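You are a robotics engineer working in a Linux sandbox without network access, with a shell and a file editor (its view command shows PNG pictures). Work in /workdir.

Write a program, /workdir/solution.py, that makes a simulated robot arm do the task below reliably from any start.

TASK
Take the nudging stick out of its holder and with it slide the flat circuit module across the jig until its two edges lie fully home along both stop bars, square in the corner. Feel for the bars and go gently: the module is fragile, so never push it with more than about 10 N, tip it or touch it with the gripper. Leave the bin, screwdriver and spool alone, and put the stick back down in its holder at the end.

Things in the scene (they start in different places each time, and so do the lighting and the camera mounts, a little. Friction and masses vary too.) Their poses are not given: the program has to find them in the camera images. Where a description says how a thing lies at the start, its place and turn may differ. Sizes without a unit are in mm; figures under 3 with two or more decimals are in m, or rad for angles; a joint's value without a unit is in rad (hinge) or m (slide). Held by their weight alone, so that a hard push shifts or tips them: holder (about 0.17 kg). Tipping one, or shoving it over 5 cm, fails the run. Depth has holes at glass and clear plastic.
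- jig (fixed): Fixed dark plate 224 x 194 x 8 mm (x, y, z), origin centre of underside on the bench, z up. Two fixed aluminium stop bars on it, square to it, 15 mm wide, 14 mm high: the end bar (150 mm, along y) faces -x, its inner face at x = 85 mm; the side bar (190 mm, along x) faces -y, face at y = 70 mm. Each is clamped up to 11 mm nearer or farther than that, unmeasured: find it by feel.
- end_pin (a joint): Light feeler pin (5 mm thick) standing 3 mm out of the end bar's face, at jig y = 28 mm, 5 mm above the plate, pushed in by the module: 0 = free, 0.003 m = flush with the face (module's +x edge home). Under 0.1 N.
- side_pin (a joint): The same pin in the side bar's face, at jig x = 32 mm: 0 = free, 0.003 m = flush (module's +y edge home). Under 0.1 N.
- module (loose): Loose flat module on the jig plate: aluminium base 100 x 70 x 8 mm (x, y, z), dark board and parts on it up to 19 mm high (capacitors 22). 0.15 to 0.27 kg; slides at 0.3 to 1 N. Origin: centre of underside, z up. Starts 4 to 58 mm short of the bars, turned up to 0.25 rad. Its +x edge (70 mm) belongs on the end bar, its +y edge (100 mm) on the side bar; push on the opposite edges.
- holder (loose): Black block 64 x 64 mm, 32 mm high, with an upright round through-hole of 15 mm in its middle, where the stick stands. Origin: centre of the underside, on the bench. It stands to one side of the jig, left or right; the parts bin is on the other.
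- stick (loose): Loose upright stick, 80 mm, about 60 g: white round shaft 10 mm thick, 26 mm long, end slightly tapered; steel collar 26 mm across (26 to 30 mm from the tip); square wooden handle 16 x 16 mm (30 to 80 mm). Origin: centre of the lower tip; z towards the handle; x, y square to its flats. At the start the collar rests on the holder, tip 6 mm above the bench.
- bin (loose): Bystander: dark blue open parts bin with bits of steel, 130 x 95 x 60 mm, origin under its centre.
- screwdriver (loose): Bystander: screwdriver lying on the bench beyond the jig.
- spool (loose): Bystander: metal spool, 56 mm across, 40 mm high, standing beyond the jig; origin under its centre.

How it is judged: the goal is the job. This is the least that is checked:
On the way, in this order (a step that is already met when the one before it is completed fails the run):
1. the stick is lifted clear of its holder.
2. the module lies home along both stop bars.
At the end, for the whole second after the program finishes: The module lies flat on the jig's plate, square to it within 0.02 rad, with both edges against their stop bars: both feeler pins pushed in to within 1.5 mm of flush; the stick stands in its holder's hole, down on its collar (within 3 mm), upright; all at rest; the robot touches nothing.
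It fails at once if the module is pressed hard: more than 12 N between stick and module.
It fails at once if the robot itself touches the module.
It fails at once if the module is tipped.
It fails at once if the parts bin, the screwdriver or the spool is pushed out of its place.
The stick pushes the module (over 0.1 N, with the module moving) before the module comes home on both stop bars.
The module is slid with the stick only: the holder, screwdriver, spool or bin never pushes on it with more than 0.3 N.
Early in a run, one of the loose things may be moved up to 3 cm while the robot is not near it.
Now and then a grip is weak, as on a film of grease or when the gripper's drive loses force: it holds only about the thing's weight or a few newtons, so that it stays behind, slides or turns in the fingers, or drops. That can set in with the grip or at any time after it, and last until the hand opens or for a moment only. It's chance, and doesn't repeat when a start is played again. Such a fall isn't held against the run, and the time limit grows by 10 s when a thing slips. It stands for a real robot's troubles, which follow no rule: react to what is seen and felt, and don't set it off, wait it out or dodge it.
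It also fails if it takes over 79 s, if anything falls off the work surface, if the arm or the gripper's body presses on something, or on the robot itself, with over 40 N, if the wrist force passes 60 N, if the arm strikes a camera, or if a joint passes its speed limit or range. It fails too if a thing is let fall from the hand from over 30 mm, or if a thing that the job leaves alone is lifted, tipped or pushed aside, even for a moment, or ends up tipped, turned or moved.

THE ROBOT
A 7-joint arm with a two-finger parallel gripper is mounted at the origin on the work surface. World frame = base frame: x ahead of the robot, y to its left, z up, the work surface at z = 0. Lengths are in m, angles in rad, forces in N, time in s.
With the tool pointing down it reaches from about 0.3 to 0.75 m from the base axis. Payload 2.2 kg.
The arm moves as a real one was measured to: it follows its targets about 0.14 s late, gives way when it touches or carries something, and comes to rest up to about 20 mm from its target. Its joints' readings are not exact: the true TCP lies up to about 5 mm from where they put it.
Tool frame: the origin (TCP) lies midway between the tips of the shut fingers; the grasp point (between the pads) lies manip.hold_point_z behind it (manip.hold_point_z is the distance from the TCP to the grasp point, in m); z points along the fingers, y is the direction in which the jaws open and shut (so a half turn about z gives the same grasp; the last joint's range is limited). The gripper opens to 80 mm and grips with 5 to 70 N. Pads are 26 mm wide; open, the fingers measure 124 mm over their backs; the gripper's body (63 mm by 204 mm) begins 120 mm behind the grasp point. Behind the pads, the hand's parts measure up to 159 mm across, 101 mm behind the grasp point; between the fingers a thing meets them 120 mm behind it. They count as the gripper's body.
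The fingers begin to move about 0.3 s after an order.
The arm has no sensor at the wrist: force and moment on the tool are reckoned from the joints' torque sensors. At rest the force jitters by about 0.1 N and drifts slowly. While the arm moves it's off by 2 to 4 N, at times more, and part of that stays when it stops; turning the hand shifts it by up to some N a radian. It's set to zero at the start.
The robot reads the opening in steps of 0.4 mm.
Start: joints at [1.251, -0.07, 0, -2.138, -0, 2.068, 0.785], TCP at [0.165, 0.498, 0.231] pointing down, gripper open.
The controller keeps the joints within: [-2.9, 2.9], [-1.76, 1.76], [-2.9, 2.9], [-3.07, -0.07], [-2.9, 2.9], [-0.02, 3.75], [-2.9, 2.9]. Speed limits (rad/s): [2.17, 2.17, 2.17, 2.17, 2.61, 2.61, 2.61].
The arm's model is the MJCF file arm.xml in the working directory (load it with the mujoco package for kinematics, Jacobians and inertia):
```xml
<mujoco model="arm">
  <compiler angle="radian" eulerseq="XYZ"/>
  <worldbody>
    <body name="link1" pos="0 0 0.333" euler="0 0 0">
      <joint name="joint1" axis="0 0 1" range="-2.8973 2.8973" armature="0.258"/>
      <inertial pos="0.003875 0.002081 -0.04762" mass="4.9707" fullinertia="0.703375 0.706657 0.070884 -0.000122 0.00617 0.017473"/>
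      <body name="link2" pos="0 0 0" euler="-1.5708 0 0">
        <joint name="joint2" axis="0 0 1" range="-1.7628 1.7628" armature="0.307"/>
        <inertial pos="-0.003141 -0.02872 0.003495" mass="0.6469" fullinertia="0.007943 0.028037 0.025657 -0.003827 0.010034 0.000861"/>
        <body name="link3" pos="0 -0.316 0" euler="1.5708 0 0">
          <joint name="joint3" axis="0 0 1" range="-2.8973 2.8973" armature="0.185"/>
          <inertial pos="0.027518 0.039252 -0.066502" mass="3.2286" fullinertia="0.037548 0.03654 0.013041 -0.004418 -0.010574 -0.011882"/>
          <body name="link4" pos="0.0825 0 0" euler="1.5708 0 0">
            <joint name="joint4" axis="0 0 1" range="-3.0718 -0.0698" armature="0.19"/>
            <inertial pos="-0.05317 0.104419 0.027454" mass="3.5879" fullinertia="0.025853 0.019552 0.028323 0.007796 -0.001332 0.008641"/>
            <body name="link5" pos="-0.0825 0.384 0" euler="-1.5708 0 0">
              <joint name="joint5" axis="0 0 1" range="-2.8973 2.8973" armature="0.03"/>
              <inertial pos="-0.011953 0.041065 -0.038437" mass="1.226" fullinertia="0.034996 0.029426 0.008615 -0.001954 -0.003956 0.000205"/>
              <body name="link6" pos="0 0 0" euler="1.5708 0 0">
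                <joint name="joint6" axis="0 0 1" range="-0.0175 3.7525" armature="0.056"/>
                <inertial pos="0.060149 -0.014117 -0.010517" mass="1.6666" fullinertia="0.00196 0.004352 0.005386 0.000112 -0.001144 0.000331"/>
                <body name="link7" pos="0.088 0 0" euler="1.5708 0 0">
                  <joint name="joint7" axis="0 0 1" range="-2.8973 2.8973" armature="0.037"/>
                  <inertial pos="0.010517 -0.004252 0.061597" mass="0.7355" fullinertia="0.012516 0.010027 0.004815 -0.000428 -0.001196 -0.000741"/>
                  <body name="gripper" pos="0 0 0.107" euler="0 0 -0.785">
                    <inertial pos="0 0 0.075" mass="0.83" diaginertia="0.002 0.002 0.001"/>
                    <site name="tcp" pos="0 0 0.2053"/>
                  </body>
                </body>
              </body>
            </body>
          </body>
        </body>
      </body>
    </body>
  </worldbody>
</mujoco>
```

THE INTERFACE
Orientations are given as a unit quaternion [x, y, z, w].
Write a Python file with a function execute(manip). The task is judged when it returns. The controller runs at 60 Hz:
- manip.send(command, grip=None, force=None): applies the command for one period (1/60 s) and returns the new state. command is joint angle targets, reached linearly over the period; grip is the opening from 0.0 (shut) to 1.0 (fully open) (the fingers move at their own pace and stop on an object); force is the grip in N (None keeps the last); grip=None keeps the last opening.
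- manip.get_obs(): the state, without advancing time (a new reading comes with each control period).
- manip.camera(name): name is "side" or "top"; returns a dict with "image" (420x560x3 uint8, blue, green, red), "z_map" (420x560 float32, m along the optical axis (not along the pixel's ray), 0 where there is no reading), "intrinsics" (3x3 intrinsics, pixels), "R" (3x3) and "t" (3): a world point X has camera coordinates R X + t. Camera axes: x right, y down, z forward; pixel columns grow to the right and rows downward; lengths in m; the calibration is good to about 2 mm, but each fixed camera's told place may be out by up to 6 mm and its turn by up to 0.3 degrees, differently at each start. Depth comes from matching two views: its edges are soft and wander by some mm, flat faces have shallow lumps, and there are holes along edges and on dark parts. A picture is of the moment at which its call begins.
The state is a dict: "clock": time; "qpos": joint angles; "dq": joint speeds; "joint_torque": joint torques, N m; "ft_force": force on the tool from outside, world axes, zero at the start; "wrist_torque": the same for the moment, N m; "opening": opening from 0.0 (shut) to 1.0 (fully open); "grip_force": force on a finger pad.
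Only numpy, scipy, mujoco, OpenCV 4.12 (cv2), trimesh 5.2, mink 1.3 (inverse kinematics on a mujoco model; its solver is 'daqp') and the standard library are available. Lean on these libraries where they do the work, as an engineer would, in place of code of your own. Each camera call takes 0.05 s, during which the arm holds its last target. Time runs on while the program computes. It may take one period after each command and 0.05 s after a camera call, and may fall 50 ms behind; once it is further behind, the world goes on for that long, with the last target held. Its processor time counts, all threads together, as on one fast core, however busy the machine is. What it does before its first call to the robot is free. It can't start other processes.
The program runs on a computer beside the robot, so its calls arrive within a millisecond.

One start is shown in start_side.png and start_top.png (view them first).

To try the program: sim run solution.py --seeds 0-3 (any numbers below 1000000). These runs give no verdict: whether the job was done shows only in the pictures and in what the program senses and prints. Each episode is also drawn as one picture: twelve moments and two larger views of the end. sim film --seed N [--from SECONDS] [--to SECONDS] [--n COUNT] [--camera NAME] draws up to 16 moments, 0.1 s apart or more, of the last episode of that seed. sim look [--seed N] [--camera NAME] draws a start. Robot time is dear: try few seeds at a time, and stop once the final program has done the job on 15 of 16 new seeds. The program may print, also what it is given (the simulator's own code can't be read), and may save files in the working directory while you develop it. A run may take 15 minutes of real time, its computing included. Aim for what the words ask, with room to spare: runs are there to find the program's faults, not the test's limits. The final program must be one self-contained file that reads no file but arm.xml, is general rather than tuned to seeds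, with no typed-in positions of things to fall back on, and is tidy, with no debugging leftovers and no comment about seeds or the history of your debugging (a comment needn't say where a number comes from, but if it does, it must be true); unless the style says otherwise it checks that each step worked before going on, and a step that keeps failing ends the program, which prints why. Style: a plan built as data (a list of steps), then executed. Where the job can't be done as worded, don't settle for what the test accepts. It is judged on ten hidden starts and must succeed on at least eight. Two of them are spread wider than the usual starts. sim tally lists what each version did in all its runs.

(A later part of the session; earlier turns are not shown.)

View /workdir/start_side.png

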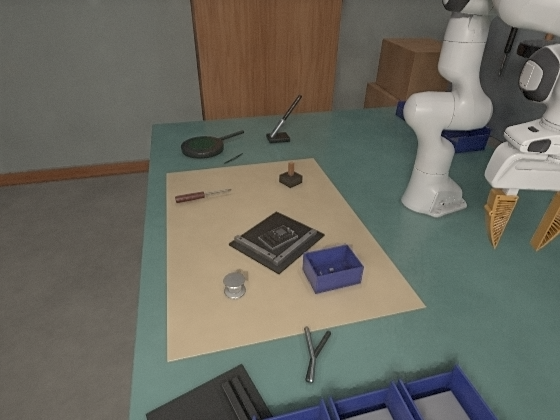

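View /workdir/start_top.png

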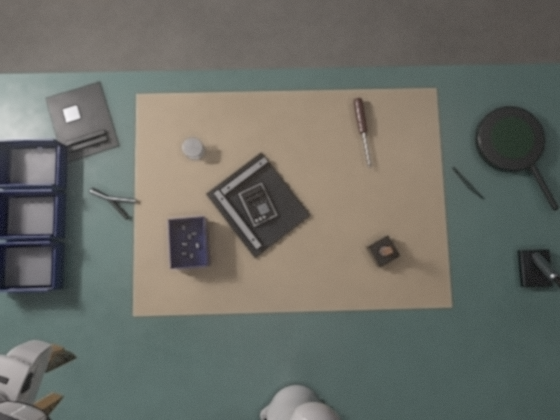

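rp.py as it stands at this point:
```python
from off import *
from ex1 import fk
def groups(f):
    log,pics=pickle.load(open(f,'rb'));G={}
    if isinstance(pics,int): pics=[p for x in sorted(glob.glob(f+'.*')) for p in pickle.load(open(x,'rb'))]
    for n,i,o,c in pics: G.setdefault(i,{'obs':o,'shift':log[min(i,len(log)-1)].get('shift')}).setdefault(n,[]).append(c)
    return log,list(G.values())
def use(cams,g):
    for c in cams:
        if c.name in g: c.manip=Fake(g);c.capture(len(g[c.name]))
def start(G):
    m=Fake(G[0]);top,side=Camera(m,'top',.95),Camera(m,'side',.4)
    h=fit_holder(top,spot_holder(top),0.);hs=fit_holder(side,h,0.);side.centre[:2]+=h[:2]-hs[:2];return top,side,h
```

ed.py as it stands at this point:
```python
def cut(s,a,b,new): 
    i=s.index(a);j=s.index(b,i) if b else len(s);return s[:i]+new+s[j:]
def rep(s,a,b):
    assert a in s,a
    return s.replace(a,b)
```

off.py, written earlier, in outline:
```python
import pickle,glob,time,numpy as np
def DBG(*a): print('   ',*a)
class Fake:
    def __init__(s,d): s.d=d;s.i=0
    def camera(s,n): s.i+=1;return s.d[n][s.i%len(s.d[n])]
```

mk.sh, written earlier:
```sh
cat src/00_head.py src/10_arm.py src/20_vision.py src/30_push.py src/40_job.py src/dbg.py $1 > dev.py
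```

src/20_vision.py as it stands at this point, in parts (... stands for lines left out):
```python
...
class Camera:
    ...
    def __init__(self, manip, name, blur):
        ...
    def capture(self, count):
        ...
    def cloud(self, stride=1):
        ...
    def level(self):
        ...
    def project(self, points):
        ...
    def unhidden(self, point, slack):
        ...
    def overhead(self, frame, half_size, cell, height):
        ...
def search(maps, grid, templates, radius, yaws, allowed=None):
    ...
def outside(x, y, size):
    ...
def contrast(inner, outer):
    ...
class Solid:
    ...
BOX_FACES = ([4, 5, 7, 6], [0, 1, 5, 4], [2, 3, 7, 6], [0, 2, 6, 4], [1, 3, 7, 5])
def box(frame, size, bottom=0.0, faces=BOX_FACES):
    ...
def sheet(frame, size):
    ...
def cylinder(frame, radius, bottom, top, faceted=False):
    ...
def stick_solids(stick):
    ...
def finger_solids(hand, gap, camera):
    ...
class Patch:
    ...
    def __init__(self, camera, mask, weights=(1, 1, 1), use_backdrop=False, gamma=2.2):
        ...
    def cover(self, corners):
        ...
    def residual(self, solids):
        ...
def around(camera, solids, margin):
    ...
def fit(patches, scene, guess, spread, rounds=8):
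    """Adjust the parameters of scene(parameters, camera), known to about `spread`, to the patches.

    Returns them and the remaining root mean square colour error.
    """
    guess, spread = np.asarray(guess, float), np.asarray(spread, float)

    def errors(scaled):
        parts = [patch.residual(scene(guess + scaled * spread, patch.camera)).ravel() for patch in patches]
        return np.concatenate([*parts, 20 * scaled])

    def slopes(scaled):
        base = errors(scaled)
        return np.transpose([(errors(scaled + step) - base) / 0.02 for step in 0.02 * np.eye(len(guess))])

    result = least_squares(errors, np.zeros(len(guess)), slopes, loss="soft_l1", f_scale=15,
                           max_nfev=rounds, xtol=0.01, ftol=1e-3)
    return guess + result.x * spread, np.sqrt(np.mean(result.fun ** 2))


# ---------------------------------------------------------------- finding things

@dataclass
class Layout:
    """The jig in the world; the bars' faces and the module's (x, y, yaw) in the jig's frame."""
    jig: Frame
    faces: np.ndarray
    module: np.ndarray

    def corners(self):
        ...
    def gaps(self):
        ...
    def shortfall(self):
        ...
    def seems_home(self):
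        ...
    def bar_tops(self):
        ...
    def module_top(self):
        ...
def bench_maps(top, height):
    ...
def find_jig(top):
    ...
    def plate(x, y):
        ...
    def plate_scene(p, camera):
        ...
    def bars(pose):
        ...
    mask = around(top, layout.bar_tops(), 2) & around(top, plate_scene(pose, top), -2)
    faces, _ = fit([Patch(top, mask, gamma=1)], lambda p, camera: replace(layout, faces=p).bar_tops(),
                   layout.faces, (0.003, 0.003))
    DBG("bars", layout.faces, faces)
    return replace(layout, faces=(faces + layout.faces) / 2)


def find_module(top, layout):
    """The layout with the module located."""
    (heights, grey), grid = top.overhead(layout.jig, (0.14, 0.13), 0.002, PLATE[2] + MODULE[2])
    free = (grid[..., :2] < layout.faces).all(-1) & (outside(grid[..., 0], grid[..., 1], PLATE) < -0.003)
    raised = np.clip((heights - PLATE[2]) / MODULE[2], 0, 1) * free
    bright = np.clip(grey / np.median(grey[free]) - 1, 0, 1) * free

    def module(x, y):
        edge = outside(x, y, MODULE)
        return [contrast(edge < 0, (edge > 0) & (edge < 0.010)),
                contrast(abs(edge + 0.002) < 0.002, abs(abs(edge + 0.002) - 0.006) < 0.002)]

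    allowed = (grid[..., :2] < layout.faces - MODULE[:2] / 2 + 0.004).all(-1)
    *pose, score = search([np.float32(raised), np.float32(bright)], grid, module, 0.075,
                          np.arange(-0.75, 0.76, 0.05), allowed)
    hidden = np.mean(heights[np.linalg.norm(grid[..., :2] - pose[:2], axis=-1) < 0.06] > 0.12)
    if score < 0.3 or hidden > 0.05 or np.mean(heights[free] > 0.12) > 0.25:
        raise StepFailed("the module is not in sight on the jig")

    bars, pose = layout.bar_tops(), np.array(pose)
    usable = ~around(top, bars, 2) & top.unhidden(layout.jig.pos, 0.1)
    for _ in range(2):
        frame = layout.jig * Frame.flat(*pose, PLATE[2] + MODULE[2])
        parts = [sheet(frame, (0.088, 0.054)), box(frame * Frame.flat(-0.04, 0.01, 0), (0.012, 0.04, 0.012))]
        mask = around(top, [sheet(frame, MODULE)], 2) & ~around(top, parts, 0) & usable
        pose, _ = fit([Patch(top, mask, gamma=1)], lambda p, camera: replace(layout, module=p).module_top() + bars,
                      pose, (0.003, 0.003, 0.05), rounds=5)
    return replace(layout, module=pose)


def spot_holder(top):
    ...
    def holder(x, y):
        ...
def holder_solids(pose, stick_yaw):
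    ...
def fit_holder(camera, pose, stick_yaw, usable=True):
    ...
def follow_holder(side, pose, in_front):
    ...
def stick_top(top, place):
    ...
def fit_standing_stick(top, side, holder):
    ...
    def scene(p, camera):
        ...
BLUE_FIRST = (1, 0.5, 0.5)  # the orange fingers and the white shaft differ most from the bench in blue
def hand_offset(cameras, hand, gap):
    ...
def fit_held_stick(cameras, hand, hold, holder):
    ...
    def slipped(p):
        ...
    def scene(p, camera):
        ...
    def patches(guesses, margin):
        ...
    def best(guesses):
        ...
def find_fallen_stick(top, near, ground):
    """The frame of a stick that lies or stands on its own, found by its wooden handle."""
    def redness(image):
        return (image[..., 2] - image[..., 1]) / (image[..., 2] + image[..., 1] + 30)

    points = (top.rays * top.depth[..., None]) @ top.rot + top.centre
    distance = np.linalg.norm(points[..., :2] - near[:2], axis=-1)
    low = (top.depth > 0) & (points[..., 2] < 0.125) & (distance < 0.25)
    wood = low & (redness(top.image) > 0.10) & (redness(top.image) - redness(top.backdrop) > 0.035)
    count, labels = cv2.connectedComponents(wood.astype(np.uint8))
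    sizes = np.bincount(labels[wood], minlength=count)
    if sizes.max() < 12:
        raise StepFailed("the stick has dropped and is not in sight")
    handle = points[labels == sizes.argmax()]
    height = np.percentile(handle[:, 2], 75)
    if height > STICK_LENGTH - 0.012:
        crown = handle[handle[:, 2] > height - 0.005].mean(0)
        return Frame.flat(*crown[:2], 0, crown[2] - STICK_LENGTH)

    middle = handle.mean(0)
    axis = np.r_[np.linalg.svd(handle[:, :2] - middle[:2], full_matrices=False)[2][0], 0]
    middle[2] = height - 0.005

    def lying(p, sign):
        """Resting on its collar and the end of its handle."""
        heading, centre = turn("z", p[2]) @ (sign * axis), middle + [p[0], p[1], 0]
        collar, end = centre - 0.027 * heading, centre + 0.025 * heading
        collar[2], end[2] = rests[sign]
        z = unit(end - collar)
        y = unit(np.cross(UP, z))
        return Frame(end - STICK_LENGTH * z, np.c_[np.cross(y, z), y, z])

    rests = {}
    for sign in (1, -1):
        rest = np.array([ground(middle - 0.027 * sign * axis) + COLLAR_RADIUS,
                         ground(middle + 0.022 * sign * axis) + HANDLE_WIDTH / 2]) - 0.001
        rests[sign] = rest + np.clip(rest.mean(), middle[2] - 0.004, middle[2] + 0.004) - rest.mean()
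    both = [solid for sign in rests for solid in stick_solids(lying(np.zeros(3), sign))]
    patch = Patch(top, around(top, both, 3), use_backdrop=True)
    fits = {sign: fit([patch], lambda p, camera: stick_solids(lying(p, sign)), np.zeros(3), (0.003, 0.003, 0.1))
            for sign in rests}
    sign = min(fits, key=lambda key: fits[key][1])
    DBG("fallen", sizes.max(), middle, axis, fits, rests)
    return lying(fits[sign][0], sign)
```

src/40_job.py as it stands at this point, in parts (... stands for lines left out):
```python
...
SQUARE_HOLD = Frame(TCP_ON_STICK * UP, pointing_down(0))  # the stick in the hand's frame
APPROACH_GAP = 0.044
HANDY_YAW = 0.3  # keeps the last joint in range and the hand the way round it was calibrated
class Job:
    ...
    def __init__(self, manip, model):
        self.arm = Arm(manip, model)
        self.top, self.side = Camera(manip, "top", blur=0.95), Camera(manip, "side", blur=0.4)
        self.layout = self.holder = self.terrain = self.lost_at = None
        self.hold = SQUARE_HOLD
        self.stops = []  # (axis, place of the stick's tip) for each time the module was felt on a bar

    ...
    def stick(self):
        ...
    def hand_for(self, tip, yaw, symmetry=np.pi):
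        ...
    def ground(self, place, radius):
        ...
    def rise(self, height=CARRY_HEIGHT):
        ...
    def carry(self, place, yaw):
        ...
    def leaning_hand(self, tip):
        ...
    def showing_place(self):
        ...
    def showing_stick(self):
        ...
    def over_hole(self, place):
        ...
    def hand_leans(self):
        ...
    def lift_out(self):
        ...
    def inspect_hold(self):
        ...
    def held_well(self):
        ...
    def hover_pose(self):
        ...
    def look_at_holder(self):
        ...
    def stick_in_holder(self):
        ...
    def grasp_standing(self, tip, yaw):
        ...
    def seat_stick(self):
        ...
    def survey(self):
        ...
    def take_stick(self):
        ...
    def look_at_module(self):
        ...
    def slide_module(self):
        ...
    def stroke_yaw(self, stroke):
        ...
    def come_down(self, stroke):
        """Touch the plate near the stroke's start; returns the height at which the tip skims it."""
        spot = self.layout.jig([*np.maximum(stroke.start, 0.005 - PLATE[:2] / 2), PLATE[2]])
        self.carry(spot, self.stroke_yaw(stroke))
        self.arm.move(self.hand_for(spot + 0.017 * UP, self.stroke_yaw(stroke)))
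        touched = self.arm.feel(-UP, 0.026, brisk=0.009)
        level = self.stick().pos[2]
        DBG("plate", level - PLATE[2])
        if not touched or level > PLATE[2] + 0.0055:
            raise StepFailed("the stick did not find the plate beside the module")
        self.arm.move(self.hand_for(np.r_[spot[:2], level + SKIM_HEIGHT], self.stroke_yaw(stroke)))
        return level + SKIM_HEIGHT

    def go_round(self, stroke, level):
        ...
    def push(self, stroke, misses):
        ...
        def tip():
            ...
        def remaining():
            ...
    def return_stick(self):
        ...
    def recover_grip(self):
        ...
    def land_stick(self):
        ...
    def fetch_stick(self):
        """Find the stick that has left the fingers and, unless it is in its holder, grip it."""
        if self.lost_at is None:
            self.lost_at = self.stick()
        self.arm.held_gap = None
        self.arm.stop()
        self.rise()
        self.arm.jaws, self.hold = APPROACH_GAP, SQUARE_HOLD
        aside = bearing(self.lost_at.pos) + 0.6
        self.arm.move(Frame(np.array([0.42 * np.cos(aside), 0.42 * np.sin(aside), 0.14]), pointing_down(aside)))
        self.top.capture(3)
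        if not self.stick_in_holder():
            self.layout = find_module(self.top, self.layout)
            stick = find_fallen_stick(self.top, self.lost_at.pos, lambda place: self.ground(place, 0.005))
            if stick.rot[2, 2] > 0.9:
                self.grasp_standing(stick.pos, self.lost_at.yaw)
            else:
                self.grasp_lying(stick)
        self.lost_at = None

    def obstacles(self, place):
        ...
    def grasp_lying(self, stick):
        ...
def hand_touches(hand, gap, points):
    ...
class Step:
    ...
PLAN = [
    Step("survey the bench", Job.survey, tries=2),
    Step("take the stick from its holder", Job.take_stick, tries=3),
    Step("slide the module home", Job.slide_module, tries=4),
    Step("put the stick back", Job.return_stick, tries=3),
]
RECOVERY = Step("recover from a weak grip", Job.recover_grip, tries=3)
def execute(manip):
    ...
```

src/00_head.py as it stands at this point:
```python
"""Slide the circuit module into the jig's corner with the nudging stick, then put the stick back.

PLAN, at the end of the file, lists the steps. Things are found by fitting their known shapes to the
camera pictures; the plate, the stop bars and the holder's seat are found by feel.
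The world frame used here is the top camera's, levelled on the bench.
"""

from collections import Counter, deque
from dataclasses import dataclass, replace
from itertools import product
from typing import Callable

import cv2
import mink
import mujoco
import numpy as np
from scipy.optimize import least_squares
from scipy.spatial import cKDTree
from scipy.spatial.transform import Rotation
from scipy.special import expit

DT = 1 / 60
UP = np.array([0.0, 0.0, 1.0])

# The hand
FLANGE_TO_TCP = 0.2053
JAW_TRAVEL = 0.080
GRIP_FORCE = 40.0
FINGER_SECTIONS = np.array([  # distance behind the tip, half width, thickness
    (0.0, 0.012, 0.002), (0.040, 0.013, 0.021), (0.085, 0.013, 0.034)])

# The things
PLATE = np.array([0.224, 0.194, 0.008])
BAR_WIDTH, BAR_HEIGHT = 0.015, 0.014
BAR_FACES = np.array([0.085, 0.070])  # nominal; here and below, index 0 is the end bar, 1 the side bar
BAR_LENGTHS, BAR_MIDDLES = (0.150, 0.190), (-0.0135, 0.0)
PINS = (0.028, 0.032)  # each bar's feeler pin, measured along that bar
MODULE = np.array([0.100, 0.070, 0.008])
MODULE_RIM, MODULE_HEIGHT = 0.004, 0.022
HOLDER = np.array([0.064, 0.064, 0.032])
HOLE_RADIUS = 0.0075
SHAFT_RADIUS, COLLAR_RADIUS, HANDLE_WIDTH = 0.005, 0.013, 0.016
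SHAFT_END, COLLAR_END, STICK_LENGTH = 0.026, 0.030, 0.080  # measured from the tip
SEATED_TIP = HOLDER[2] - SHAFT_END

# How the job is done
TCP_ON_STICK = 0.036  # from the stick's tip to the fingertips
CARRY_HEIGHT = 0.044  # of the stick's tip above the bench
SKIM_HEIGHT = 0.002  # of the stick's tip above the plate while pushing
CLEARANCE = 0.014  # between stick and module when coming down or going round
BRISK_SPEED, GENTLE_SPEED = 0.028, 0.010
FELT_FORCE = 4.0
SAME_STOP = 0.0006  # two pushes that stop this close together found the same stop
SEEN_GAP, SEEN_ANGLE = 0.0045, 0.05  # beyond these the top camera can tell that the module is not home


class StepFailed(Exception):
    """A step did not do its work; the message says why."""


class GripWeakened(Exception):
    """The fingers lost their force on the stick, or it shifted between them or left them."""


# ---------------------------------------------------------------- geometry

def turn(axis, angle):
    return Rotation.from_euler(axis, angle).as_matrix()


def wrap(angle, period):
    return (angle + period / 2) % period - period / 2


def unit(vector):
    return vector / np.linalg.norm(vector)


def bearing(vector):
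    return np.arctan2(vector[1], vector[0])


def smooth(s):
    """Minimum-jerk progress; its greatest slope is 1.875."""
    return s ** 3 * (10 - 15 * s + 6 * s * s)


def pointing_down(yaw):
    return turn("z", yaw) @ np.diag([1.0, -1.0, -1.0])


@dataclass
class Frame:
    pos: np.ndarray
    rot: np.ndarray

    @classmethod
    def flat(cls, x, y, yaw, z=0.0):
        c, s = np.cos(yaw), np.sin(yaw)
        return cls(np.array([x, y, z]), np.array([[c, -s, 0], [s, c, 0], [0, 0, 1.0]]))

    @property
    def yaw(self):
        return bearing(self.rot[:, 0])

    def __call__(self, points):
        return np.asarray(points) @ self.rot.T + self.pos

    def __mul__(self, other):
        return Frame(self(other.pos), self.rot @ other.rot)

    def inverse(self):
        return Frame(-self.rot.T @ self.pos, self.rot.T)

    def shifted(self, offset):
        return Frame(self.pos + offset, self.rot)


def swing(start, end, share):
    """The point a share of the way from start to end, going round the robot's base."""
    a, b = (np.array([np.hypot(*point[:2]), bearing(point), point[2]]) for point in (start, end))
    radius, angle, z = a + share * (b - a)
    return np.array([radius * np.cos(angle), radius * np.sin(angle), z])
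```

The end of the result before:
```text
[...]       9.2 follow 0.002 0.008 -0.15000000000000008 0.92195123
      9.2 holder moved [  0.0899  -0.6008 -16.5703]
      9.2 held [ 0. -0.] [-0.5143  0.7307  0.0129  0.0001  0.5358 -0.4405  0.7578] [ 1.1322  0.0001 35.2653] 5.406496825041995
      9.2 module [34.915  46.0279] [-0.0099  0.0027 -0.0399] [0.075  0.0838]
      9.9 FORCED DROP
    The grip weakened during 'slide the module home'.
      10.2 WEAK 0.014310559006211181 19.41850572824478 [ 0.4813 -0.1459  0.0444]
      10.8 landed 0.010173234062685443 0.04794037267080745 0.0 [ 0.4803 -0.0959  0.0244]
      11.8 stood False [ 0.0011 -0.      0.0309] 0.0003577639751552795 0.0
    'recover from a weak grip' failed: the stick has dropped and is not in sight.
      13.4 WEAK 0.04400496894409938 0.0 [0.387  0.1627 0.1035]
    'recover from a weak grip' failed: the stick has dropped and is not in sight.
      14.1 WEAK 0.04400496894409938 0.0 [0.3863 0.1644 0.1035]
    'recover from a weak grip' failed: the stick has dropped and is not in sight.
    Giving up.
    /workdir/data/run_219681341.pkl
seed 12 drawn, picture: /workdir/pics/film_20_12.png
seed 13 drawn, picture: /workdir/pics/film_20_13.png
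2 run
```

```bash
cd /workdir; cat > a17.py <<'E'
from rp import *
import sys
log,G=groups(sys.argv[1]);top,side,h=start(G);use([top],G[int(sys.argv[2])])
red=lambda i:(i[...,2]-i[...,1])/(i[...,2]+i[...,1]+30)
im=np.vstack([top.image.astype(np.uint8)[90:330,150:470],cv2.applyColorMap(np.clip(red(top.image)*1200,0,255).astype(np.uint8),cv2.COLORMAP_TURBO)[90:330,150:470]])
cv2.imwrite('data/p.png',cv2.resize(im,None,fx=3,fy=3,interpolation=cv2.INTER_CUBIC))
E
python a17.py data/run_219681341.pkl -1
```

View /workdir/data/p.png

```text
    holder 1.3421053
```

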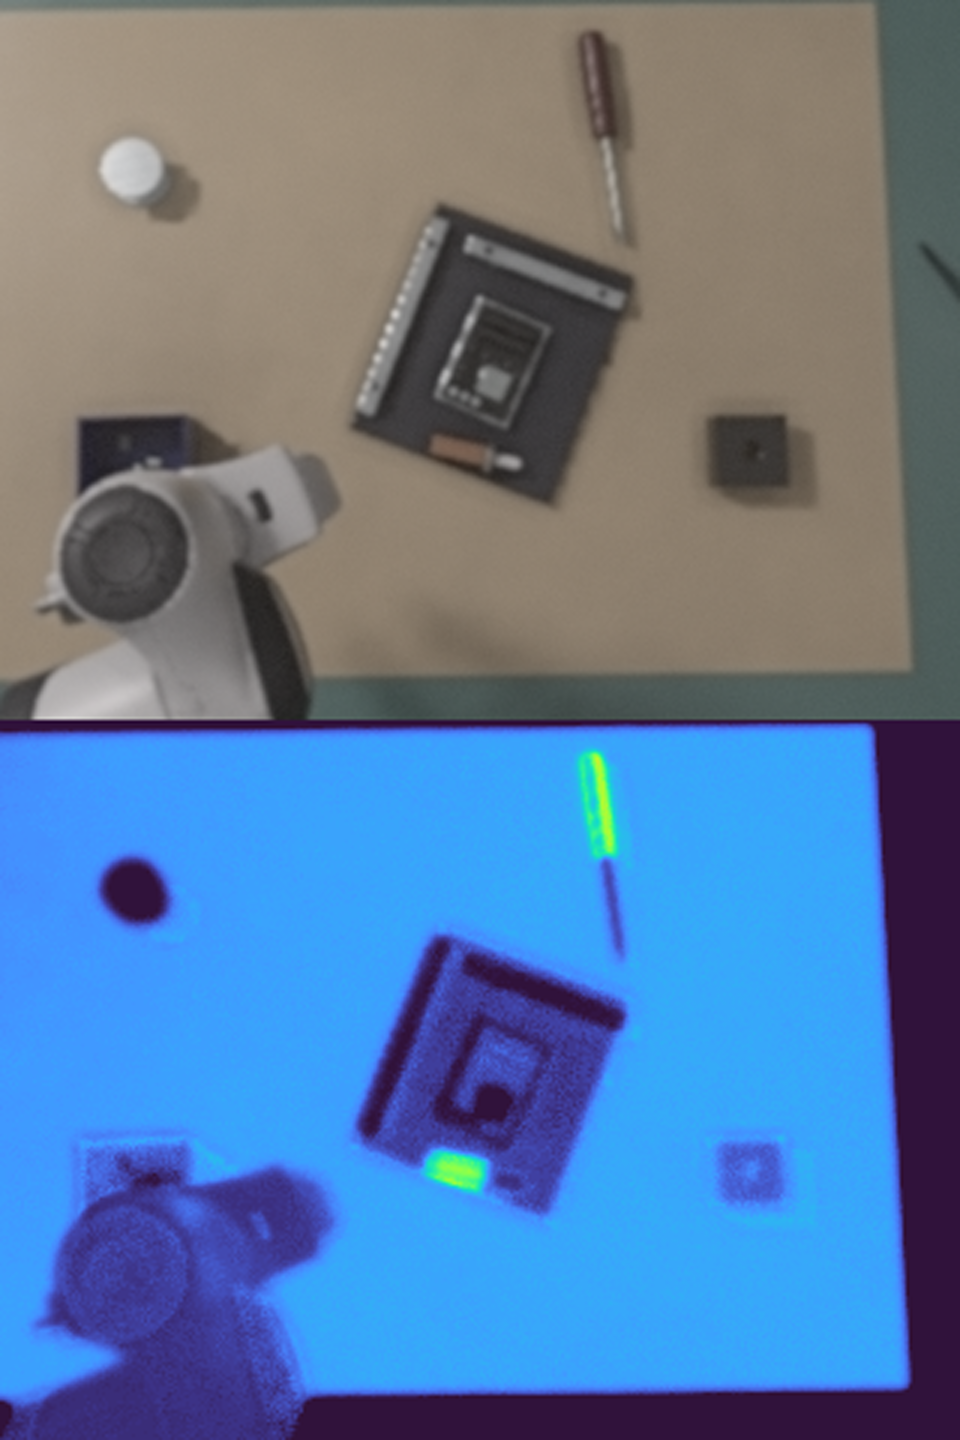

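```bash
cd /workdir; python - <<'E'
from ed import *
s=open('src/20_vision.py').read()
s=cut(s,"    wood = low &","    height = np.percentile",'''    red, was_red, brightness = redness(top.image), redness(top.backdrop), top.image[..., 2]
    wood = (low & (red > np.percentile(was_red[low], 75) + 0.022) & (red > was_red + 0.022)
            & (brightness > 0.5 * np.percentile(brightness[low], 75)))
    count, labels = cv2.connectedComponents(wood.astype(np.uint8))
    sizes = np.bincount(labels[wood], minlength=count)
    if sizes.max() < 10:
        raise StepFailed("the stick has dropped and is not in sight")
    blob = max(np.flatnonzero(sizes >= 10), key=lambda i: min(sizes[i], 80) / (0.1 + distance[labels == i].mean()))
    handle = points[labels == blob]
''')
open('src/20_vision.py','w').write(s)
s=open('src/40_job.py').read()
s=rep(s,"            self.lost_at = self.stick()\n","            self.lost_at, self.vantages = self.stick(), cycle((0.6, -0.8))\n")
s=rep(s,"bearing(self.lost_at.pos) + 0.6","bearing(self.lost_at.pos) + next(self.vantages)")
s=rep(s,"self.terrain = self.lost_at = None","self.terrain = None\n        self.lost_at = self.vantages = None  # where the stick left the hand; bearings to look for it from")
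open('src/40_job.py','w').write(s)
s=open('src/00_head.py').read()
s=rep(s,"import product","import cycle, product");open('src/00_head.py','w').write(s)
E
cat > a18.py <<'E'
from rp import *
r=[]
for f,i,c,z in (('data/run_219681341.pkl',-1,[.48,-.1,0],.009),('data/run_219709024.pkl',4,[.52,.15,0],.001)):
    log,G=groups(f);top,side,h=start(G);use([top],G[i]);st=find_fallen_stick(top,np.array(c),lambda p:z);r.append(draw(top,stick_solids(st),25,400))
cv2.imwrite('data/p.png',np.hstack(r))
E
python a18.py; sh mk.sh src/drop.py; sim run dev.py --seeds 13-14
```

View /workdir/data/p.png

```text
    holder 1.3421053
    fallen 132 [ 0.4597 -0.0245  0.0189] [-0.2111 -0.9775  0.    ] {1: (array([-0.0019, -0.0053, -0.0497]), np.float64(18.744826855496555)), -1: (array([-0.0009, -0.0043, -0.0218]), np.float64(6.57389059575871))} {1: array([0.021, 0.016]), -1: array([0.021, 0.016])}
    holder 1.419653
    fallen 144 [0.5482 0.2469 0.0125] [-0.9607 -0.2776  0.    ] {1: (array([-0.0051, -0.0019,  0.0002]), np.float64(17.654406708799897)), -1: (array([-0.0037, -0.0011, -0.0317]), np.float64(13.527217758962111))} {1: array([0.013, 0.008]), -1: array([0.013, 0.008])}
seed 13: ran (64.98 s, 3.33 s of it while the program computed)
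  peaks (forces smoothed over 0.04 s; joint_speed as a share of its limit): {'wrist_N': 5.6, 'joint_speed': 0.75}
  printed:
      0.0 bars [0.0745 0.0825] [0.0754 0.085 ]
      0.0 holder 1.3421053
      0.0 survey [ 0.456 -0.284  0.   ] [ 0.5469 -0.0645  0.    ] -0.3903477967799012 [0.075  0.0838] [-0.0099  0.0028 -0.0418]
      3.8 holder 1.348136
      3.8 stick yaw 0.20734040194871173 [0.4025 0.1058 0.1288 0.7776]
      3.8 holder [ 0.4555 -0.2849  0.0035] [ 0.002  -0.0007 -0.0125] 0.08408679332017932
      3.8 hand [-1.661   2.7236  3.1525] 3.1550758181052703
      7.4 gap 0.0139527950310559
      8.3 held [ 0. -0.] [-0.2698  0.6331 -0.0025  0.      0.4849 -0.2513  0.3362] [ 0.148   0.     35.3667] 5.415132346196758
      9.2 follow 0.002 0.008 -1.1102230246251565e-16 0.9190244
      9.2 holder moved [  0.1031  -0.6155 -14.472 ]
      9.2 held [ 0. -0.] [-0.6155  0.6608  0.0111 -0.      0.3997 -0.4336  0.7258] [ 1.1502 -0.     35.3362] 5.27101173895981
      9.2 module [34.919  46.0041] [-0.01    0.0028 -0.0393] [0.075  0.0838]
      10.0 FORCED DROP
    The grip weakened during 'slide the module home'.
      10.3 WEAK 0.014310559006211181 19.493137300014496 [ 0.4813 -0.1458  0.0443]
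      10.9 landed 0.010173234062685443 0.04794037267080745 0.0 [ 0.4802 -0.0959  0.0244]
      11.8 stood False [ 0.0011 -0.      0.0309] 0.0003577639751552795 0.0
      13.4 fallen 128 [ 0.4664 -0.0165  0.0188] [-0.31   -0.9507  0.    ] {1: (array([-0.0016, -0.002 , -0.0104]), np.float64(19.04833205405441)), -1: (array([-0.0011, -0.0025, -0.0064]), np.float64(5.201858690155917))} {1: array([0.0196, 0.0156]), -1: array([0.0208, 0.0134])}
      13.4 lying [ 0.4482 -0.0704  0.0246] [ 0.3129  0.9393 -0.1406] [ 0.4669 -0.014   0.0162] [-0.2267 -0.6806 -0.6967] 0.036
      16.9 gap 0.013595031055900621
      19.7 follow 0.002 0.008 -0.15000000000000008 0.87952983
      19.7 holder moved [ 0.0144 -0.7243 -8.2162]
      19.7 held [-0.004 -0.075] [ 5.484  -2.6529  0.0284 -0.9593 -1.253   0.7748 -0.5763] [-51.0796  -0.9589  35.866 ] 5.218481447783684
      24.2 felt 3.1 4.0 22.0 28.8
      24.2 seat 0 -0.00010109553191403955
      26.6 holder 1.3676901
      26.6 stick yaw 1.0123287734989574 [ 0.1161  0.4035  0.2555 -0.1199]
      26.6 holder [ 0.4555 -0.2841 -0.0048] [ 0.0002 -0.0007 -0.0045] 0.08514608730399065
      26.6 hand [ 0.2376 -0.2385 -1.0285] 3.2350717703042036
      30.1 gap 0.0139527950310559
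      31.1 held [0.    0.075] [ 5.1793  0.6967  0.0483 -0.0001 -0.9857 -0.5632  3.0139] [-2.8595 -0.0001 35.2472] 5.80021659558993
      32.6 follow 0.002 0.008 -1.1102230246251565e-16 0.9160976
      32.6 holder moved [-0.089  -0.6258 -7.9281]
      32.6 held [ 0. -0.] [-1.6597  0.0125 -0.0115  0.      0.3865 -0.3758  0.6244] [ 1.108   0.     35.9844] 5.887927809978642
      32.6 module [34.9245 46.0347] [-0.01    0.0027 -0.0396] [0.075  0.0838]
      36.4 felt 2.8 4.0 25.4 26.0
      36.4 plate -0.00528599804298413
      38.1 stroke 0 False 0.79 [-0.0488 -0.0069  0.0045] 0.0139527950310559
      43.9 felt 3.7 4.1 68.6 73.7
      43.9 stroke 1 True -6.75 [0.0068 0.0155 0.0046] 0.014310559006211181
      48.4 felt 4.3 4.0 38.0 48.1
      48.4 stroke 0 True -0.94 [-0.0291  0.0399  0.004 ] 0.014310559006211181
      51.6 felt 2.7 4.1 23.4 30.1
      51.6 stroke 1 True -6.41 [0.0149 0.0151 0.0047] 0.014310559006211181
      54.7 felt 3.4 4.1 18.4 30.0
      54.7 stroke 0 True -0.48 [-0.0296  0.0379  0.004 ] 0.014310559006211181
      56.6 follow 0.002 0.008 -1.1102230246251565e-16 0.9385366
      56.6 holder moved [-0.0532 -0.6785 -6.3087]
      56.6 held [ 0.004 -0.   ] [ 0.015   4.4432 -0.0108  0.     -0.5904 -0.0105  0.3324] [ 0.5732  0.0001 31.5384] 6.089870533296366
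      56.6 module [-0.6073 -2.4082] [0.0256 0.0512 0.0009] [0.075  0.0838]
      60.6 felt 2.9 4.0 23.4 29.7
      60.6 seat 0 -0.0009084181707131843
      63.4 end 0.08429294002825705
    Done: the module is home and the stick is back in its holder.
    /workdir/data/run_219779519.pkl
seed 14: ran (63.14 s, 3.41 s of it while the program computed)
  peaks (forces smoothed over 0.04 s; joint_speed as a share of its limit): {'wrist_N': 6.67, 'joint_speed': 0.75}
  printed:
      0.0 bars [0.0895 0.0725] [0.0884 0.0717]
      0.0 holder 1.2867262
      0.0 survey [ 0.36  -0.344  1.5  ] [0.6265 0.0341 0.    ] 0.58390789596579 [0.0889 0.0721] [ 0.0048  0.0028 -0.002 ]
      4.2 holder 1.3002641
      4.2 stick yaw -0.12594037383036039 [0.5719 0.1882 0.0075 0.3371]
      4.2 holder [ 0.3574 -0.3424  1.3855] [ 0.0058 -0.0035 -0.0164] 0.08353349685378492
      4.2 hand [-1.5055  5.8763  1.1129] 3.569995906190755
      7.5 gap 0.0139527950310559
      8.5 held [ 0. -0.] [ 1.1796  0.5375  0.0238  0.0002 -0.8324 -0.0588  0.693 ] [-0.0366  0.0002 35.4489] 3.640636351093586
      9.2 follow 0.002 0.008 0.1499999999999999 0.75512195
      9.2 holder moved [ -0.3754  -0.7485 -16.8677]
      9.2 held [ 0. -0.] [ 0.3493  0.9278  0.0007  0.0001 -1.6411 -0.0052  0.9023] [-0.3178  0.0001 35.0721] 5.296549694924364
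      9.2 module [34.0928 34.2353] [ 0.0048  0.0028 -0.0016] [0.0889 0.0721]
      10.0 FORCED DROP
    The grip weakened during 'slide the module home'.
      10.3 WEAK 0.01466832298136646 18.831877850525416 [ 0.4719 -0.2647  0.0444]
      10.9 landed 0.0018778899430966778 0.04579378881987577 0.0 [ 0.5349 -0.2121  0.0154]
      11.8 stood False [-0.0003 -0.      0.0312] 0.0003577639751552795 0.0
      13.6 fallen 136 [ 0.6286 -0.1414  0.0114] [0.505  0.8631 0.    ] {1: (array([-0.0015, -0.0018, -0.0429]), np.float64(9.407179516310272)), -1: (array([-0.0032, -0.006 ,  0.0239]), np.float64(13.32334850766233))} {1: array([0.0136, 0.0083]), -1: array([0.0124, 0.0081])}
      13.6 lying [ 0.5975 -0.1891  0.0164] [ 0.5388  0.8363 -0.1015] [ 0.6239 -0.1481  0.0114] [-0.3885 -0.6031 -0.6967] 0.036
      18.1 gap 0.013237267080745341
      20.7 follow 0.002 0.01 -0.15000000000000013 0.78341466
      20.7 holder moved [ -0.2456  -0.7494 -16.1663]
      20.7 held [ 0.    -0.075] [ 1.2074  0.9079 -0.0026 -2.6292 -1.9002  0.0922  0.108 ] [-37.4823  -2.6291  30.0775] 3.823287339164668
      25.0 felt 2.2 4.0 21.1 29.0
      25.0 seat 0 1.5829734293700687e-05
      27.6 holder 1.2966609
      27.6 stick yaw 1.142058572508701 [ 0.5792  0.517  -0.3711 -0.1916]
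      27.6 holder [ 0.3575 -0.3424  1.3825] [ 0.0002 -0.0003 -0.0115] 0.08323778205614063
      27.6 hand [-0.0548  0.1264 -0.0187] 3.6537960885153837
      31.0 gap 0.0139527950310559
      31.9 held [ 0. -0.] [ 2.6397 -1.6588  0.0133 -0.0002  0.4607 -0.08   -0.0717] [-2.0014 -0.0002 37.6545] 4.453137490199639
      33.4 follow 0.004 0.006 -0.15000000000000013 0.8009756
      33.4 holder moved [ -0.6051  -0.6822 -15.4605]
      33.4 held [ 0. -0.] [ 1.2289  0.9887  0.018   0.     -1.4976  0.0027  0.8279] [-0.3654  0.     35.0035] 5.417221921767927
      33.4 module [34.1269 34.2732] [ 0.0048  0.0028 -0.0028] [0.0889 0.0721]
      37.0 felt 2.7 4.3 19.1 26.0
      37.0 plate 0.0008858473781130707
      40.6 felt 4.3 4.1 55.1 64.3
      40.6 stroke 1 True -2.12 [ 0.0052 -0.0008  0.0113] 0.0139527950310559
      45.8 felt 3.4 4.1 56.4 64.8
      45.8 stroke 0 True -4.04 [-0.0121  0.0311  0.0105] 0.0139527950310559
      49.0 felt 3.6 4.2 19.9 30.6
      49.0 stroke 1 True -1.97 [ 0.0287 -0.001   0.0109] 0.0139527950310559
      52.3 felt 3.3 4.1 21.8 30.3
      52.3 stroke 0 True -3.96 [-0.0122  0.0269  0.0105] 0.0139527950310559
      54.5 follow 0.002 0.008 0.1499999999999999 0.7717073
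      54.5 holder moved [ -0.5972  -0.4278 -13.7787]
      54.5 held [ 0. -0.] [ 0.3361 -1.4486  0.0147  0.0001 -1.9988 -0.086   1.2499] [ 0.0057  0.0001 36.4469] 5.3917666321502296
      54.5 module [-5.6217  0.8097] [ 0.0446  0.0363 -0.0185] [0.0889 0.0721]
      58.9 felt 2.0 4.3 21.5 29.1
      58.9 seat 0 -0.0004233003724910568
      61.4 end 0.08264795017251603
    Done: the module is home and the stick is back in its holder.
    /workdir/data/run_219773770.pkl
seed 13 drawn, picture: /workdir/pics/film_22_13.png
seed 14 drawn, picture: /workdir/pics/film_22_14.png
2 run
```

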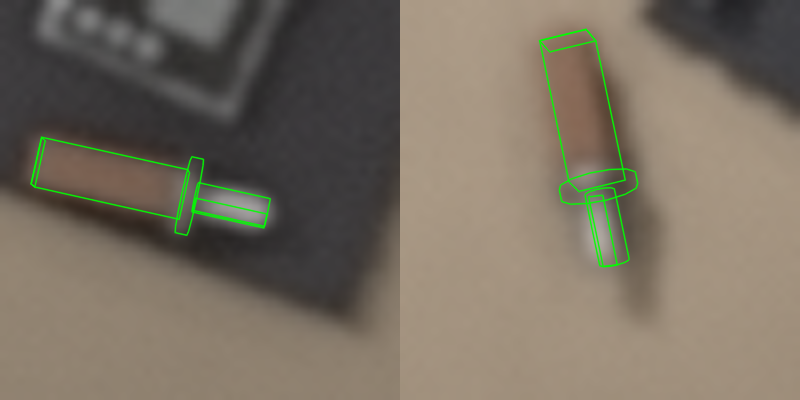

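```bash
cd /workdir; python - <<'E'
from ed import *
s=open('src/20_vision.py').read()
s=rep(s,"    module: np.ndarray\n","    module: np.ndarray\n    portrait: np.ndarray = None  # the module as first seen, clear of the bars\n")
s=rep(s,"def find_module(top, layout):",'''def portrait(top, jig, pose):
    """The picture, in 1 mm cells, of the board and parts of a module at the pose."""
    return top.overhead(jig * Frame.flat(*pose), MODULE[:2] / 2 - 0.005, 0.001, PLATE[2] + 0.015)[0][1]


def find_module(top, layout):''')
s=rep(s,'''    """The layout with the module located."""''','''    """The layout with the module located: first by its bright rim, later by its portrait, as bars hide the rim."""''')
s=rep(s,"    bars, pose = layout.bar_tops(), np.array(pose)\n",'''    if layout.portrait is not None:
        (heights, view), _ = top.overhead(layout.jig * Frame.flat(*pose), (0.065, 0.05), 0.001, PLATE[2] + 0.015)
        middle, view_middle = ((np.array(image.shape[::-1]) - 1) / 2 for image in (layout.portrait, view))
        try:
            match, warp = cv2.findTransformECC(layout.portrait, view, np.float32(np.c_[np.eye(2), view_middle - middle]),
                                               cv2.MOTION_EUCLIDEAN, (cv2.TERM_CRITERIA_COUNT, 30, 0))
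        except cv2.error:
            match = 0
        DBG("match", match)
        if match < 0.6:
            return replace(layout, module=np.array(pose))
        found = Frame.flat(*pose) * Frame.flat(*(warp @ [*middle, 1] - view_middle) * 0.001, bearing(warp[:, 0]))
        return replace(layout, module=np.r_[found.pos[:2], found.yaw])

    bars, pose = layout.bar_tops(), np.array(pose)
''')
s=rep(s,"    return replace(layout, module=pose)\n","    return replace(layout, module=pose, portrait=portrait(top, layout.jig, pose))\n")
s=rep(s,"(heights, view), _ =","(_, view), _ =")
open('src/20_vision.py','w').write(s)
s=open('src/40_job.py').read()
s=rep(s,"self.arm.feel(-UP, 0.026, brisk=0.009)","self.arm.feel(-UP, 0.029, brisk=0.009)")
open('src/40_job.py','w').write(s)
E
cat > a19.py <<'E'
from rp import *
import off
off.DBG=lambda *a:print(' m%.2f'%a[1],end='') if a[0]=='match' else 0
for f in sorted(glob.glob('data/run_*.pkl')):
    log,G=groups(f);top,side,h=start(G);L=find_jig(top)
    for g in G:
        if len(g.get('top',[]))>=3:
            use([top],g);t=time.time();L=find_module(top,L);print(np.r_[L.shortfall()*1e3,L.module[2]*100].round(1),end=' ')
    print(time.time()-t)
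E
OMP_NUM_THREADS=1 python a19.py; sh mk.sh; rm data/run_2196* data/run_21970*; sim run dev.py --seeds 15-22 | grep -v -E "follow|felt|bars|held|stick yaw|holder 1\.|drawn|peaks.*XX"
```

```text
[34.9 46.  -4.2]  m1.00[34.9 46.2 -4.5]  m0.97[35.  45.8 -3.9]  m0.97[35.  45.8 -4. ]  m0.97[35.1 45.9 -4. ] 0.09781742095947266
[40.2 47.8 -2.4]  m1.00[40.3 47.8 -2.4]  m1.00[40.2 47.8 -2.4]  m1.00[40.3 47.8 -2.4]  m0.98[-0.9 -3.1  1.3] 0.09227538108825684
[34.1 34.3 -0.2]  m1.00[34.1 34.3 -0.3]  m1.00[34.1 34.3 -0.3]  m1.00[34.1 34.3 -0.4]  m0.98[-1.   0.3  0.1] 0.0955038070678711
[34.9 46.  -4.2]  m1.00[34.9 46.1 -4.4]  m1.00[34.9 46.1 -4.4]  m1.00[34.9 46.1 -4.4]  m0.97[-0.7 -4.   1.2] 0.09531259536743164
seed 15: ran (37.68 s, 1.84 s of it while the program computed)
  peaks (forces smoothed over 0.04 s; joint_speed as a share of its limit): {'wrist_N': 6.14, 'joint_speed': 0.82}
  printed:
      0.0 survey [0.42  0.256 0.5  ] [ 0.5618 -0.0176  0.    ] -0.7314353206585926 [0.0851 0.0842] [0.0012 0.0139 0.1956]
      2.5 holder [0.4223 0.2569 0.459 ] [-0.0044  0.0048 -0.0092] 0.08391428991686156
      2.5 hand [ 1.7519 -1.8042 -0.1744] 7.996535213930181
      6.1 gap 0.0139527950310559
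      8.6 holder moved [ -0.1889  -0.1054 -11.9595]
      8.6 match 0.9984845032498947
      8.6 module [33.8367 35.4154] [0.0012 0.0138 0.1941] [0.0851 0.0842]
      11.9 plate 0.00024346187252292234
      15.8 stroke 1 True -3.84 [-0.0079  0.013   0.0099] 0.0139527950310559
      20.6 stroke 0 True -2.01 [-0.0179  0.0415  0.0097] 0.0139527950310559
      23.9 stroke 1 True -4.11 [0.0245 0.0133 0.0098] 0.0139527950310559
      27.1 stroke 0 True -1.93 [-0.018   0.0384  0.0096] 0.0139527950310559
      29.5 holder moved [ -0.189   -0.0863 -12.4564]
      29.5 match 0.9747880474670038
      29.5 module [-1.3329 -4.7136] [0.0364 0.0539 0.0308] [0.0851 0.0842]
      33.3 seat 0 0.0008387523026708553
      36.0 end 0.08500497658659611
    Done: the module is home and the stick is back in its holder.
    /workdir/data/run_219847699.pkl
seed 16: ran (41.58 s, 1.7 s of it while the program computed)
  peaks (forces smoothed over 0.04 s; joint_speed as a share of its limit): {'wrist_N': 5.85, 'joint_speed': 0.8}
  printed:
      0.0 survey [ 0.36  -0.244  1.3  ] [ 0.5723 -0.1283  0.    ] -0.24900204140954177 [0.087  0.0808] [-0.0079  0.006   0.244 ]
      4.0 holder [ 0.3568 -0.2426  1.3497] [ 0.0079 -0.0041  0.0019] 0.08455245989230786
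      4.0 hand [-5.9463  1.3591  4.0701] 3.1776887252322283
      7.4 gap 0.0139527950310559
      9.0 holder moved [ 0.0429 -0.2057  3.9233]
      9.0 match 0.9971417503588969
      9.0 module [44.8674 39.9325] [-0.0078  0.0059  0.2424] [0.087  0.0808]
      12.4 plate 0.0004458459656991598
      14.5 stroke 0 False 1.79 [-0.0378  0.0049  0.0101] 0.0139527950310559
      20.6 stroke 1 True -5.48 [0.0185 0.0113 0.0102] 0.0139527950310559
      24.9 stroke 0 True -0.69 [-0.0173  0.0368  0.0099] 0.0139527950310559
      28.2 stroke 1 True -5.48 [0.0267 0.0112 0.0106] 0.0139527950310559
      31.3 stroke 0 True -0.68 [-0.0173  0.0348  0.01  ] 0.0139527950310559
      33.3 holder moved [-0.037  -0.1411  3.0529]
      33.3 match 0.9815352835461633
      33.3 module [-1.2659  0.0862] [0.0383 0.0457 0.0046] [0.087  0.0808]
      37.4 seat 0 0.0007311675756633378
      40.0 end 0.08398527983523862
    Done: the module is home and the stick is back in its holder.
    /workdir/data/run_219849855.pkl
seed 17: ran (36.55 s, 1.95 s of it while the program computed)
  peaks (forces smoothed over 0.04 s; joint_speed as a share of its limit): {'wrist_N': 4.85, 'joint_speed': 0.84}
  printed:
      0.0 survey [0.472 0.3   1.3  ] [ 0.4719 -0.0621  0.    ] -0.20895363822127447 [0.0783 0.0612] [-0.0105  0.0086 -0.2373]
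      2.6 holder [0.4735 0.3024 1.2627] [ 0.0019 -0.0032 -0.0138] 0.08500213462169631
      2.6 hand [-4.6092  2.63   -0.2524] 8.786312488551841
      6.3 gap 0.0139527950310559
      7.9 holder moved [ -0.1242  -0.2443 -17.1842]
      7.9 match 0.980391457385366
      7.9 module [38.5531 17.2988] [-0.0103  0.0089 -0.2259] [0.0783 0.0612]
      12.4 plate 0.0003818609408564669
      16.0 stroke 0 True -0.55 [-0.0262  0.0044  0.0095] 0.013595031055900621
      19.8 stroke 1 True -0.69 [ 0.0186 -0.0131  0.0105] 0.0139527950310559
      23.0 stroke 0 True -0.43 [-0.0263  0.0152  0.0092] 0.013595031055900621
      26.0 stroke 1 True -0.56 [ 0.0173 -0.0132  0.0105] 0.0139527950310559
      28.3 holder moved [ -0.0958  -0.2296 -16.8082]
      28.3 match 0.9665949963295766
      28.3 module [-0.4804  0.6921] [0.0287 0.0255 0.002 ] [0.0783 0.0612]
      32.1 seat 0 0.0005588991950477955
      34.9 end 0.08504170917451925
    Done: the module is home and the stick is back in its holder.
    /workdir/data/run_219845158.pkl
seed 18: ran (38.04 s, 1.88 s of it while the program computed)
  peaks (forces smoothed over 0.04 s; joint_speed as a share of its limit): {'wrist_N': 5.03, 'joint_speed': 0.85}
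  printed:
      0.0 survey [0.428 0.34  0.1  ] [ 0.4669 -0.0497  0.    ] -0.6717876958618805 [0.0952 0.0634] [ 0.0115  0.007  -0.2361]
      2.7 holder [0.4278 0.3378 0.1287] [-0.0019  0.003   0.0094] 0.08425867047204427
      2.7 hand [ 0.416  -2.9021  0.6087] 7.8144990944201105
      6.3 gap 0.0139527950310559
      8.8 holder moved [ 0.0606 -0.005  10.4209]
      8.8 match 0.995359821436976
      8.8 module [33.8016 21.371 ] [ 0.0114  0.007  -0.2402] [0.0952 0.0634]
      12.5 plate 5.63300355985244e-05
      15.4 stroke 1 True -0.51 [ 0.0184 -0.0111  0.0099] 0.0139527950310559
      20.7 stroke 0 True -2.33 [-0.0074  0.0229  0.0095] 0.0139527950310559
      23.7 stroke 1 True -0.52 [ 0.0343 -0.0111  0.0098] 0.0139527950310559
      26.8 stroke 0 True -2.25 [-0.0075  0.0177  0.0094] 0.0139527950310559
      29.5 holder moved [ 0.0416 -0.0268 10.7187]
      29.5 match 0.9782762015790977
      29.5 module [-1.8131 -0.5214] [0.047  0.0289 0.0074] [0.0952 0.0634]
      33.6 seat 0 -0.00044333295748801363
      36.4 end 0.083211616639839
    Done: the module is home and the stick is back in its holder.
    /workdir/data/run_219848062.pkl
seed 19: ran (38.25 s, 1.82 s of it while the program computed)
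  peaks (forces smoothed over 0.04 s; joint_speed as a share of its limit): {'wrist_N': 5.23, 'joint_speed': 0.82}
  printed:
      0.0 survey [0.344 0.364 0.5  ] [0.5517 0.0365 0.    ] -0.6968834469497909 [0.0787 0.0823] [-0.0028  0.0045  0.0599]
      2.7 holder [0.344  0.3653 0.4127] [ 0.0023 -0.0026  0.008 ] 0.08256511303444009
      2.7 hand [ 1.7231  0.2438 -0.0039] 7.998097862911167
      6.1 gap 0.0139527950310559
      8.7 holder moved [-0.1584 -0.283   8.695 ]
      8.7 match 0.9971677473664792
      8.7 module [31.4456 42.7239] [-0.0028  0.0046  0.0588] [0.0787 0.0823]
      12.2 plate -0.0006702269251059462
      15.8 stroke 1 True -0.3 [-0.0066  0.0076  0.0091] 0.0139527950310559
      20.6 stroke 0 True -2.36 [-0.024   0.0397  0.0091] 0.0139527950310559
      23.8 stroke 1 True -0.33 [0.0176 0.0076 0.0089] 0.0139527950310559
      26.9 stroke 0 True -2.26 [-0.0241  0.0366  0.009 ] 0.013595031055900621
      29.7 holder moved [-0.1803 -0.3075  8.8466]
      29.7 match 0.9853147799822872
      29.7 module [-1.7376 -1.7782] [0.0304 0.0491 0.016 ] [0.0787 0.0823]
      34.0 seat 0 -0.0004821813545890681
      36.6 end 0.08303479900436528
    Done: the module is home and the stick is back in its holder.
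    /workdir/data/run_219883999.pkl
seed 20: ran (37.87 s, 1.72 s of it while the program computed)
  peaks (forces smoothed over 0.04 s; joint_speed as a share of its limit): {'wrist_N': 5.78, 'joint_speed': 0.76}
  printed:
      0.0 survey [ 0.444 -0.344  1.1  ] [ 0.439  -0.0199  0.    ] 0.03633940470784147 [0.0827 0.0716] [-0.0047 -0.0089  0.1563]
      3.7 holder [ 0.4435 -0.3466  1.1486] [0.0034 0.0003 0.018 ] 0.08539812460483776
      3.7 hand [0.5465 1.2161 2.2065] 3.6618781216239404
      7.5 gap 0.0139527950310559
      9.2 holder moved [-0.3541 -0.9548 18.3902]
      9.2 match 0.9970466867062326
      9.2 module [37.3917 45.5764] [-0.0047 -0.009   0.1559] [0.0827 0.0716]
      12.3 plate 0.0007204924095730106
      16.2 stroke 1 True -1.45 [-0.0133 -0.002   0.011 ] 0.0139527950310559
      21.1 stroke 0 True -1.06 [-0.0213  0.0298  0.0093] 0.0139527950310559
      24.1 stroke 1 True -1.45 [ 0.0218 -0.002   0.0108] 0.0139527950310559
      27.3 stroke 0 True -0.8 [-0.0215  0.0257  0.0097] 0.0139527950310559
      29.5 holder moved [0.0438 0.1618 0.6536]
      29.5 match 0.9736437729431793
      29.5 module [-1.0196  0.419 ] [0.0337 0.0361 0.0147] [0.0827 0.0716]
      33.3 seat 0 0.0007953815614621489
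      36.2 end 0.08465048250390139
    Done: the module is home and the stick is back in its holder.
    /workdir/data/run_219888332.pkl
seed 21: ran (39.68 s, 1.71 s of it while the program computed)
  peaks (forces smoothed over 0.04 s; joint_speed as a share of its limit): {'wrist_N': 5.92, 'joint_speed': 0.73}
  printed:
      0.0 survey [ 0.316 -0.348  1.4  ] [0.6017 0.0277 0.    ] -0.6642201178860498 [0.0866 0.075 ] [ 0.0114 -0.0066  0.1013]
      4.4 holder [ 0.3143 -0.3517  1.4194] [-0.004 -0.004 -0.016] 0.08430993197463305
      4.4 hand [-1.8317  4.836   2.7419] 3.3961763158228173
      7.8 gap 0.0139527950310559
    The grip weakened during 'take the stick from its holder'.
      7.9 WEAK 0.0139527950310559 22.96567529439926 [ 0.3142 -0.3514  0.0061]
      8.0 landed 0.006000000000000002 0.014310559006211181 19.357682168483734 [ 0.3145 -0.3517  0.007 ]
      9.3 stood False [0.    0.    0.035] 0.013595031055900621 39.99997844236077
      11.0 holder moved [ -0.2632  -0.2919 -29.6956]
      11.0 match 0.9980062057640514
      11.0 module [25.2031 46.5569] [ 0.0114 -0.0066  0.1021] [0.0866 0.075 ]
      14.3 plate 0.0011237404161462267
      18.5 stroke 1 True -5.57 [0.005  0.0055 0.0109] 0.013595031055900621
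      22.6 stroke 0 True 3.26 [-0.0217  0.031   0.0107] 0.013595031055900621
      26.0 stroke 1 True -5.98 [0.0262 0.0059 0.0108] 0.013595031055900621
      28.9 stroke 0 True 3.55 [-0.022   0.0285  0.0106] 0.013595031055900621
      31.2 holder moved [ -0.2397  -0.2872 -29.6528]
      31.2 match 0.9775491151487018
      31.2 module [-0.8213 -0.5295] [0.0374 0.0405 0.0175] [0.0866 0.075 ]
      35.4 seat 0 0.0010629327184396124
      38.0 end 0.08207416682227409
    Done: the module is home and the stick is back in its holder.
    /workdir/data/run_219892288.pkl
seed 22: ran (39.58 s, 1.77 s of it while the program computed)
  peaks (forces smoothed over 0.04 s; joint_speed as a share of its limit): {'wrist_N': 4.64, 'joint_speed': 0.75}
  printed:
      0.0 survey [ 0.46  -0.408  0.4  ] [0.5822 0.0259 0.    ] 0.24237430746342398 [0.0834 0.0711] [-0.0006 -0.0055  0.1504]
      3.9 holder [ 0.4601 -0.4103  0.4205] [ 0.0049  0.0004 -0.0252] 0.08419828958130715
      3.9 hand [-6.5117 -1.142   2.8924] 4.4648979950616825
      7.9 gap 0.0139527950310559
      9.9 holder moved [ 0.6411 -0.184  -9.4279]
      9.9 match 0.9865334109872662
      9.9 module [33.7459 41.8981] [-0.0004 -0.0058  0.1366] [0.0834 0.0711]
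      13.3 plate 0.0007833810463878377
      17.5 stroke 1 True -6.17 [-0.0091  0.0023  0.0111] 0.0139527950310559
      22.3 stroke 0 True -0.87 [-0.0208  0.029   0.0099] 0.0139527950310559
      25.6 stroke 1 True -6.53 [0.0234 0.0026 0.0102] 0.0139527950310559
      28.9 stroke 0 True -0.84 [-0.0208  0.0256  0.0101] 0.0139527950310559
      31.0 holder moved [ 0.5709 -0.0575 -8.7224]
      31.0 match 0.9734386373787066
      31.0 module [-1.1681 -0.0863] [ 0.0346  0.0362 -0.0039] [0.0834 0.0711]
      34.8 seat 0 0.0011833998326023047
      38.0 end 0.08327183450791675
    Done: the module is home and the stick is back in its holder.
    /workdir/data/run_219890480.pkl
8 run
```

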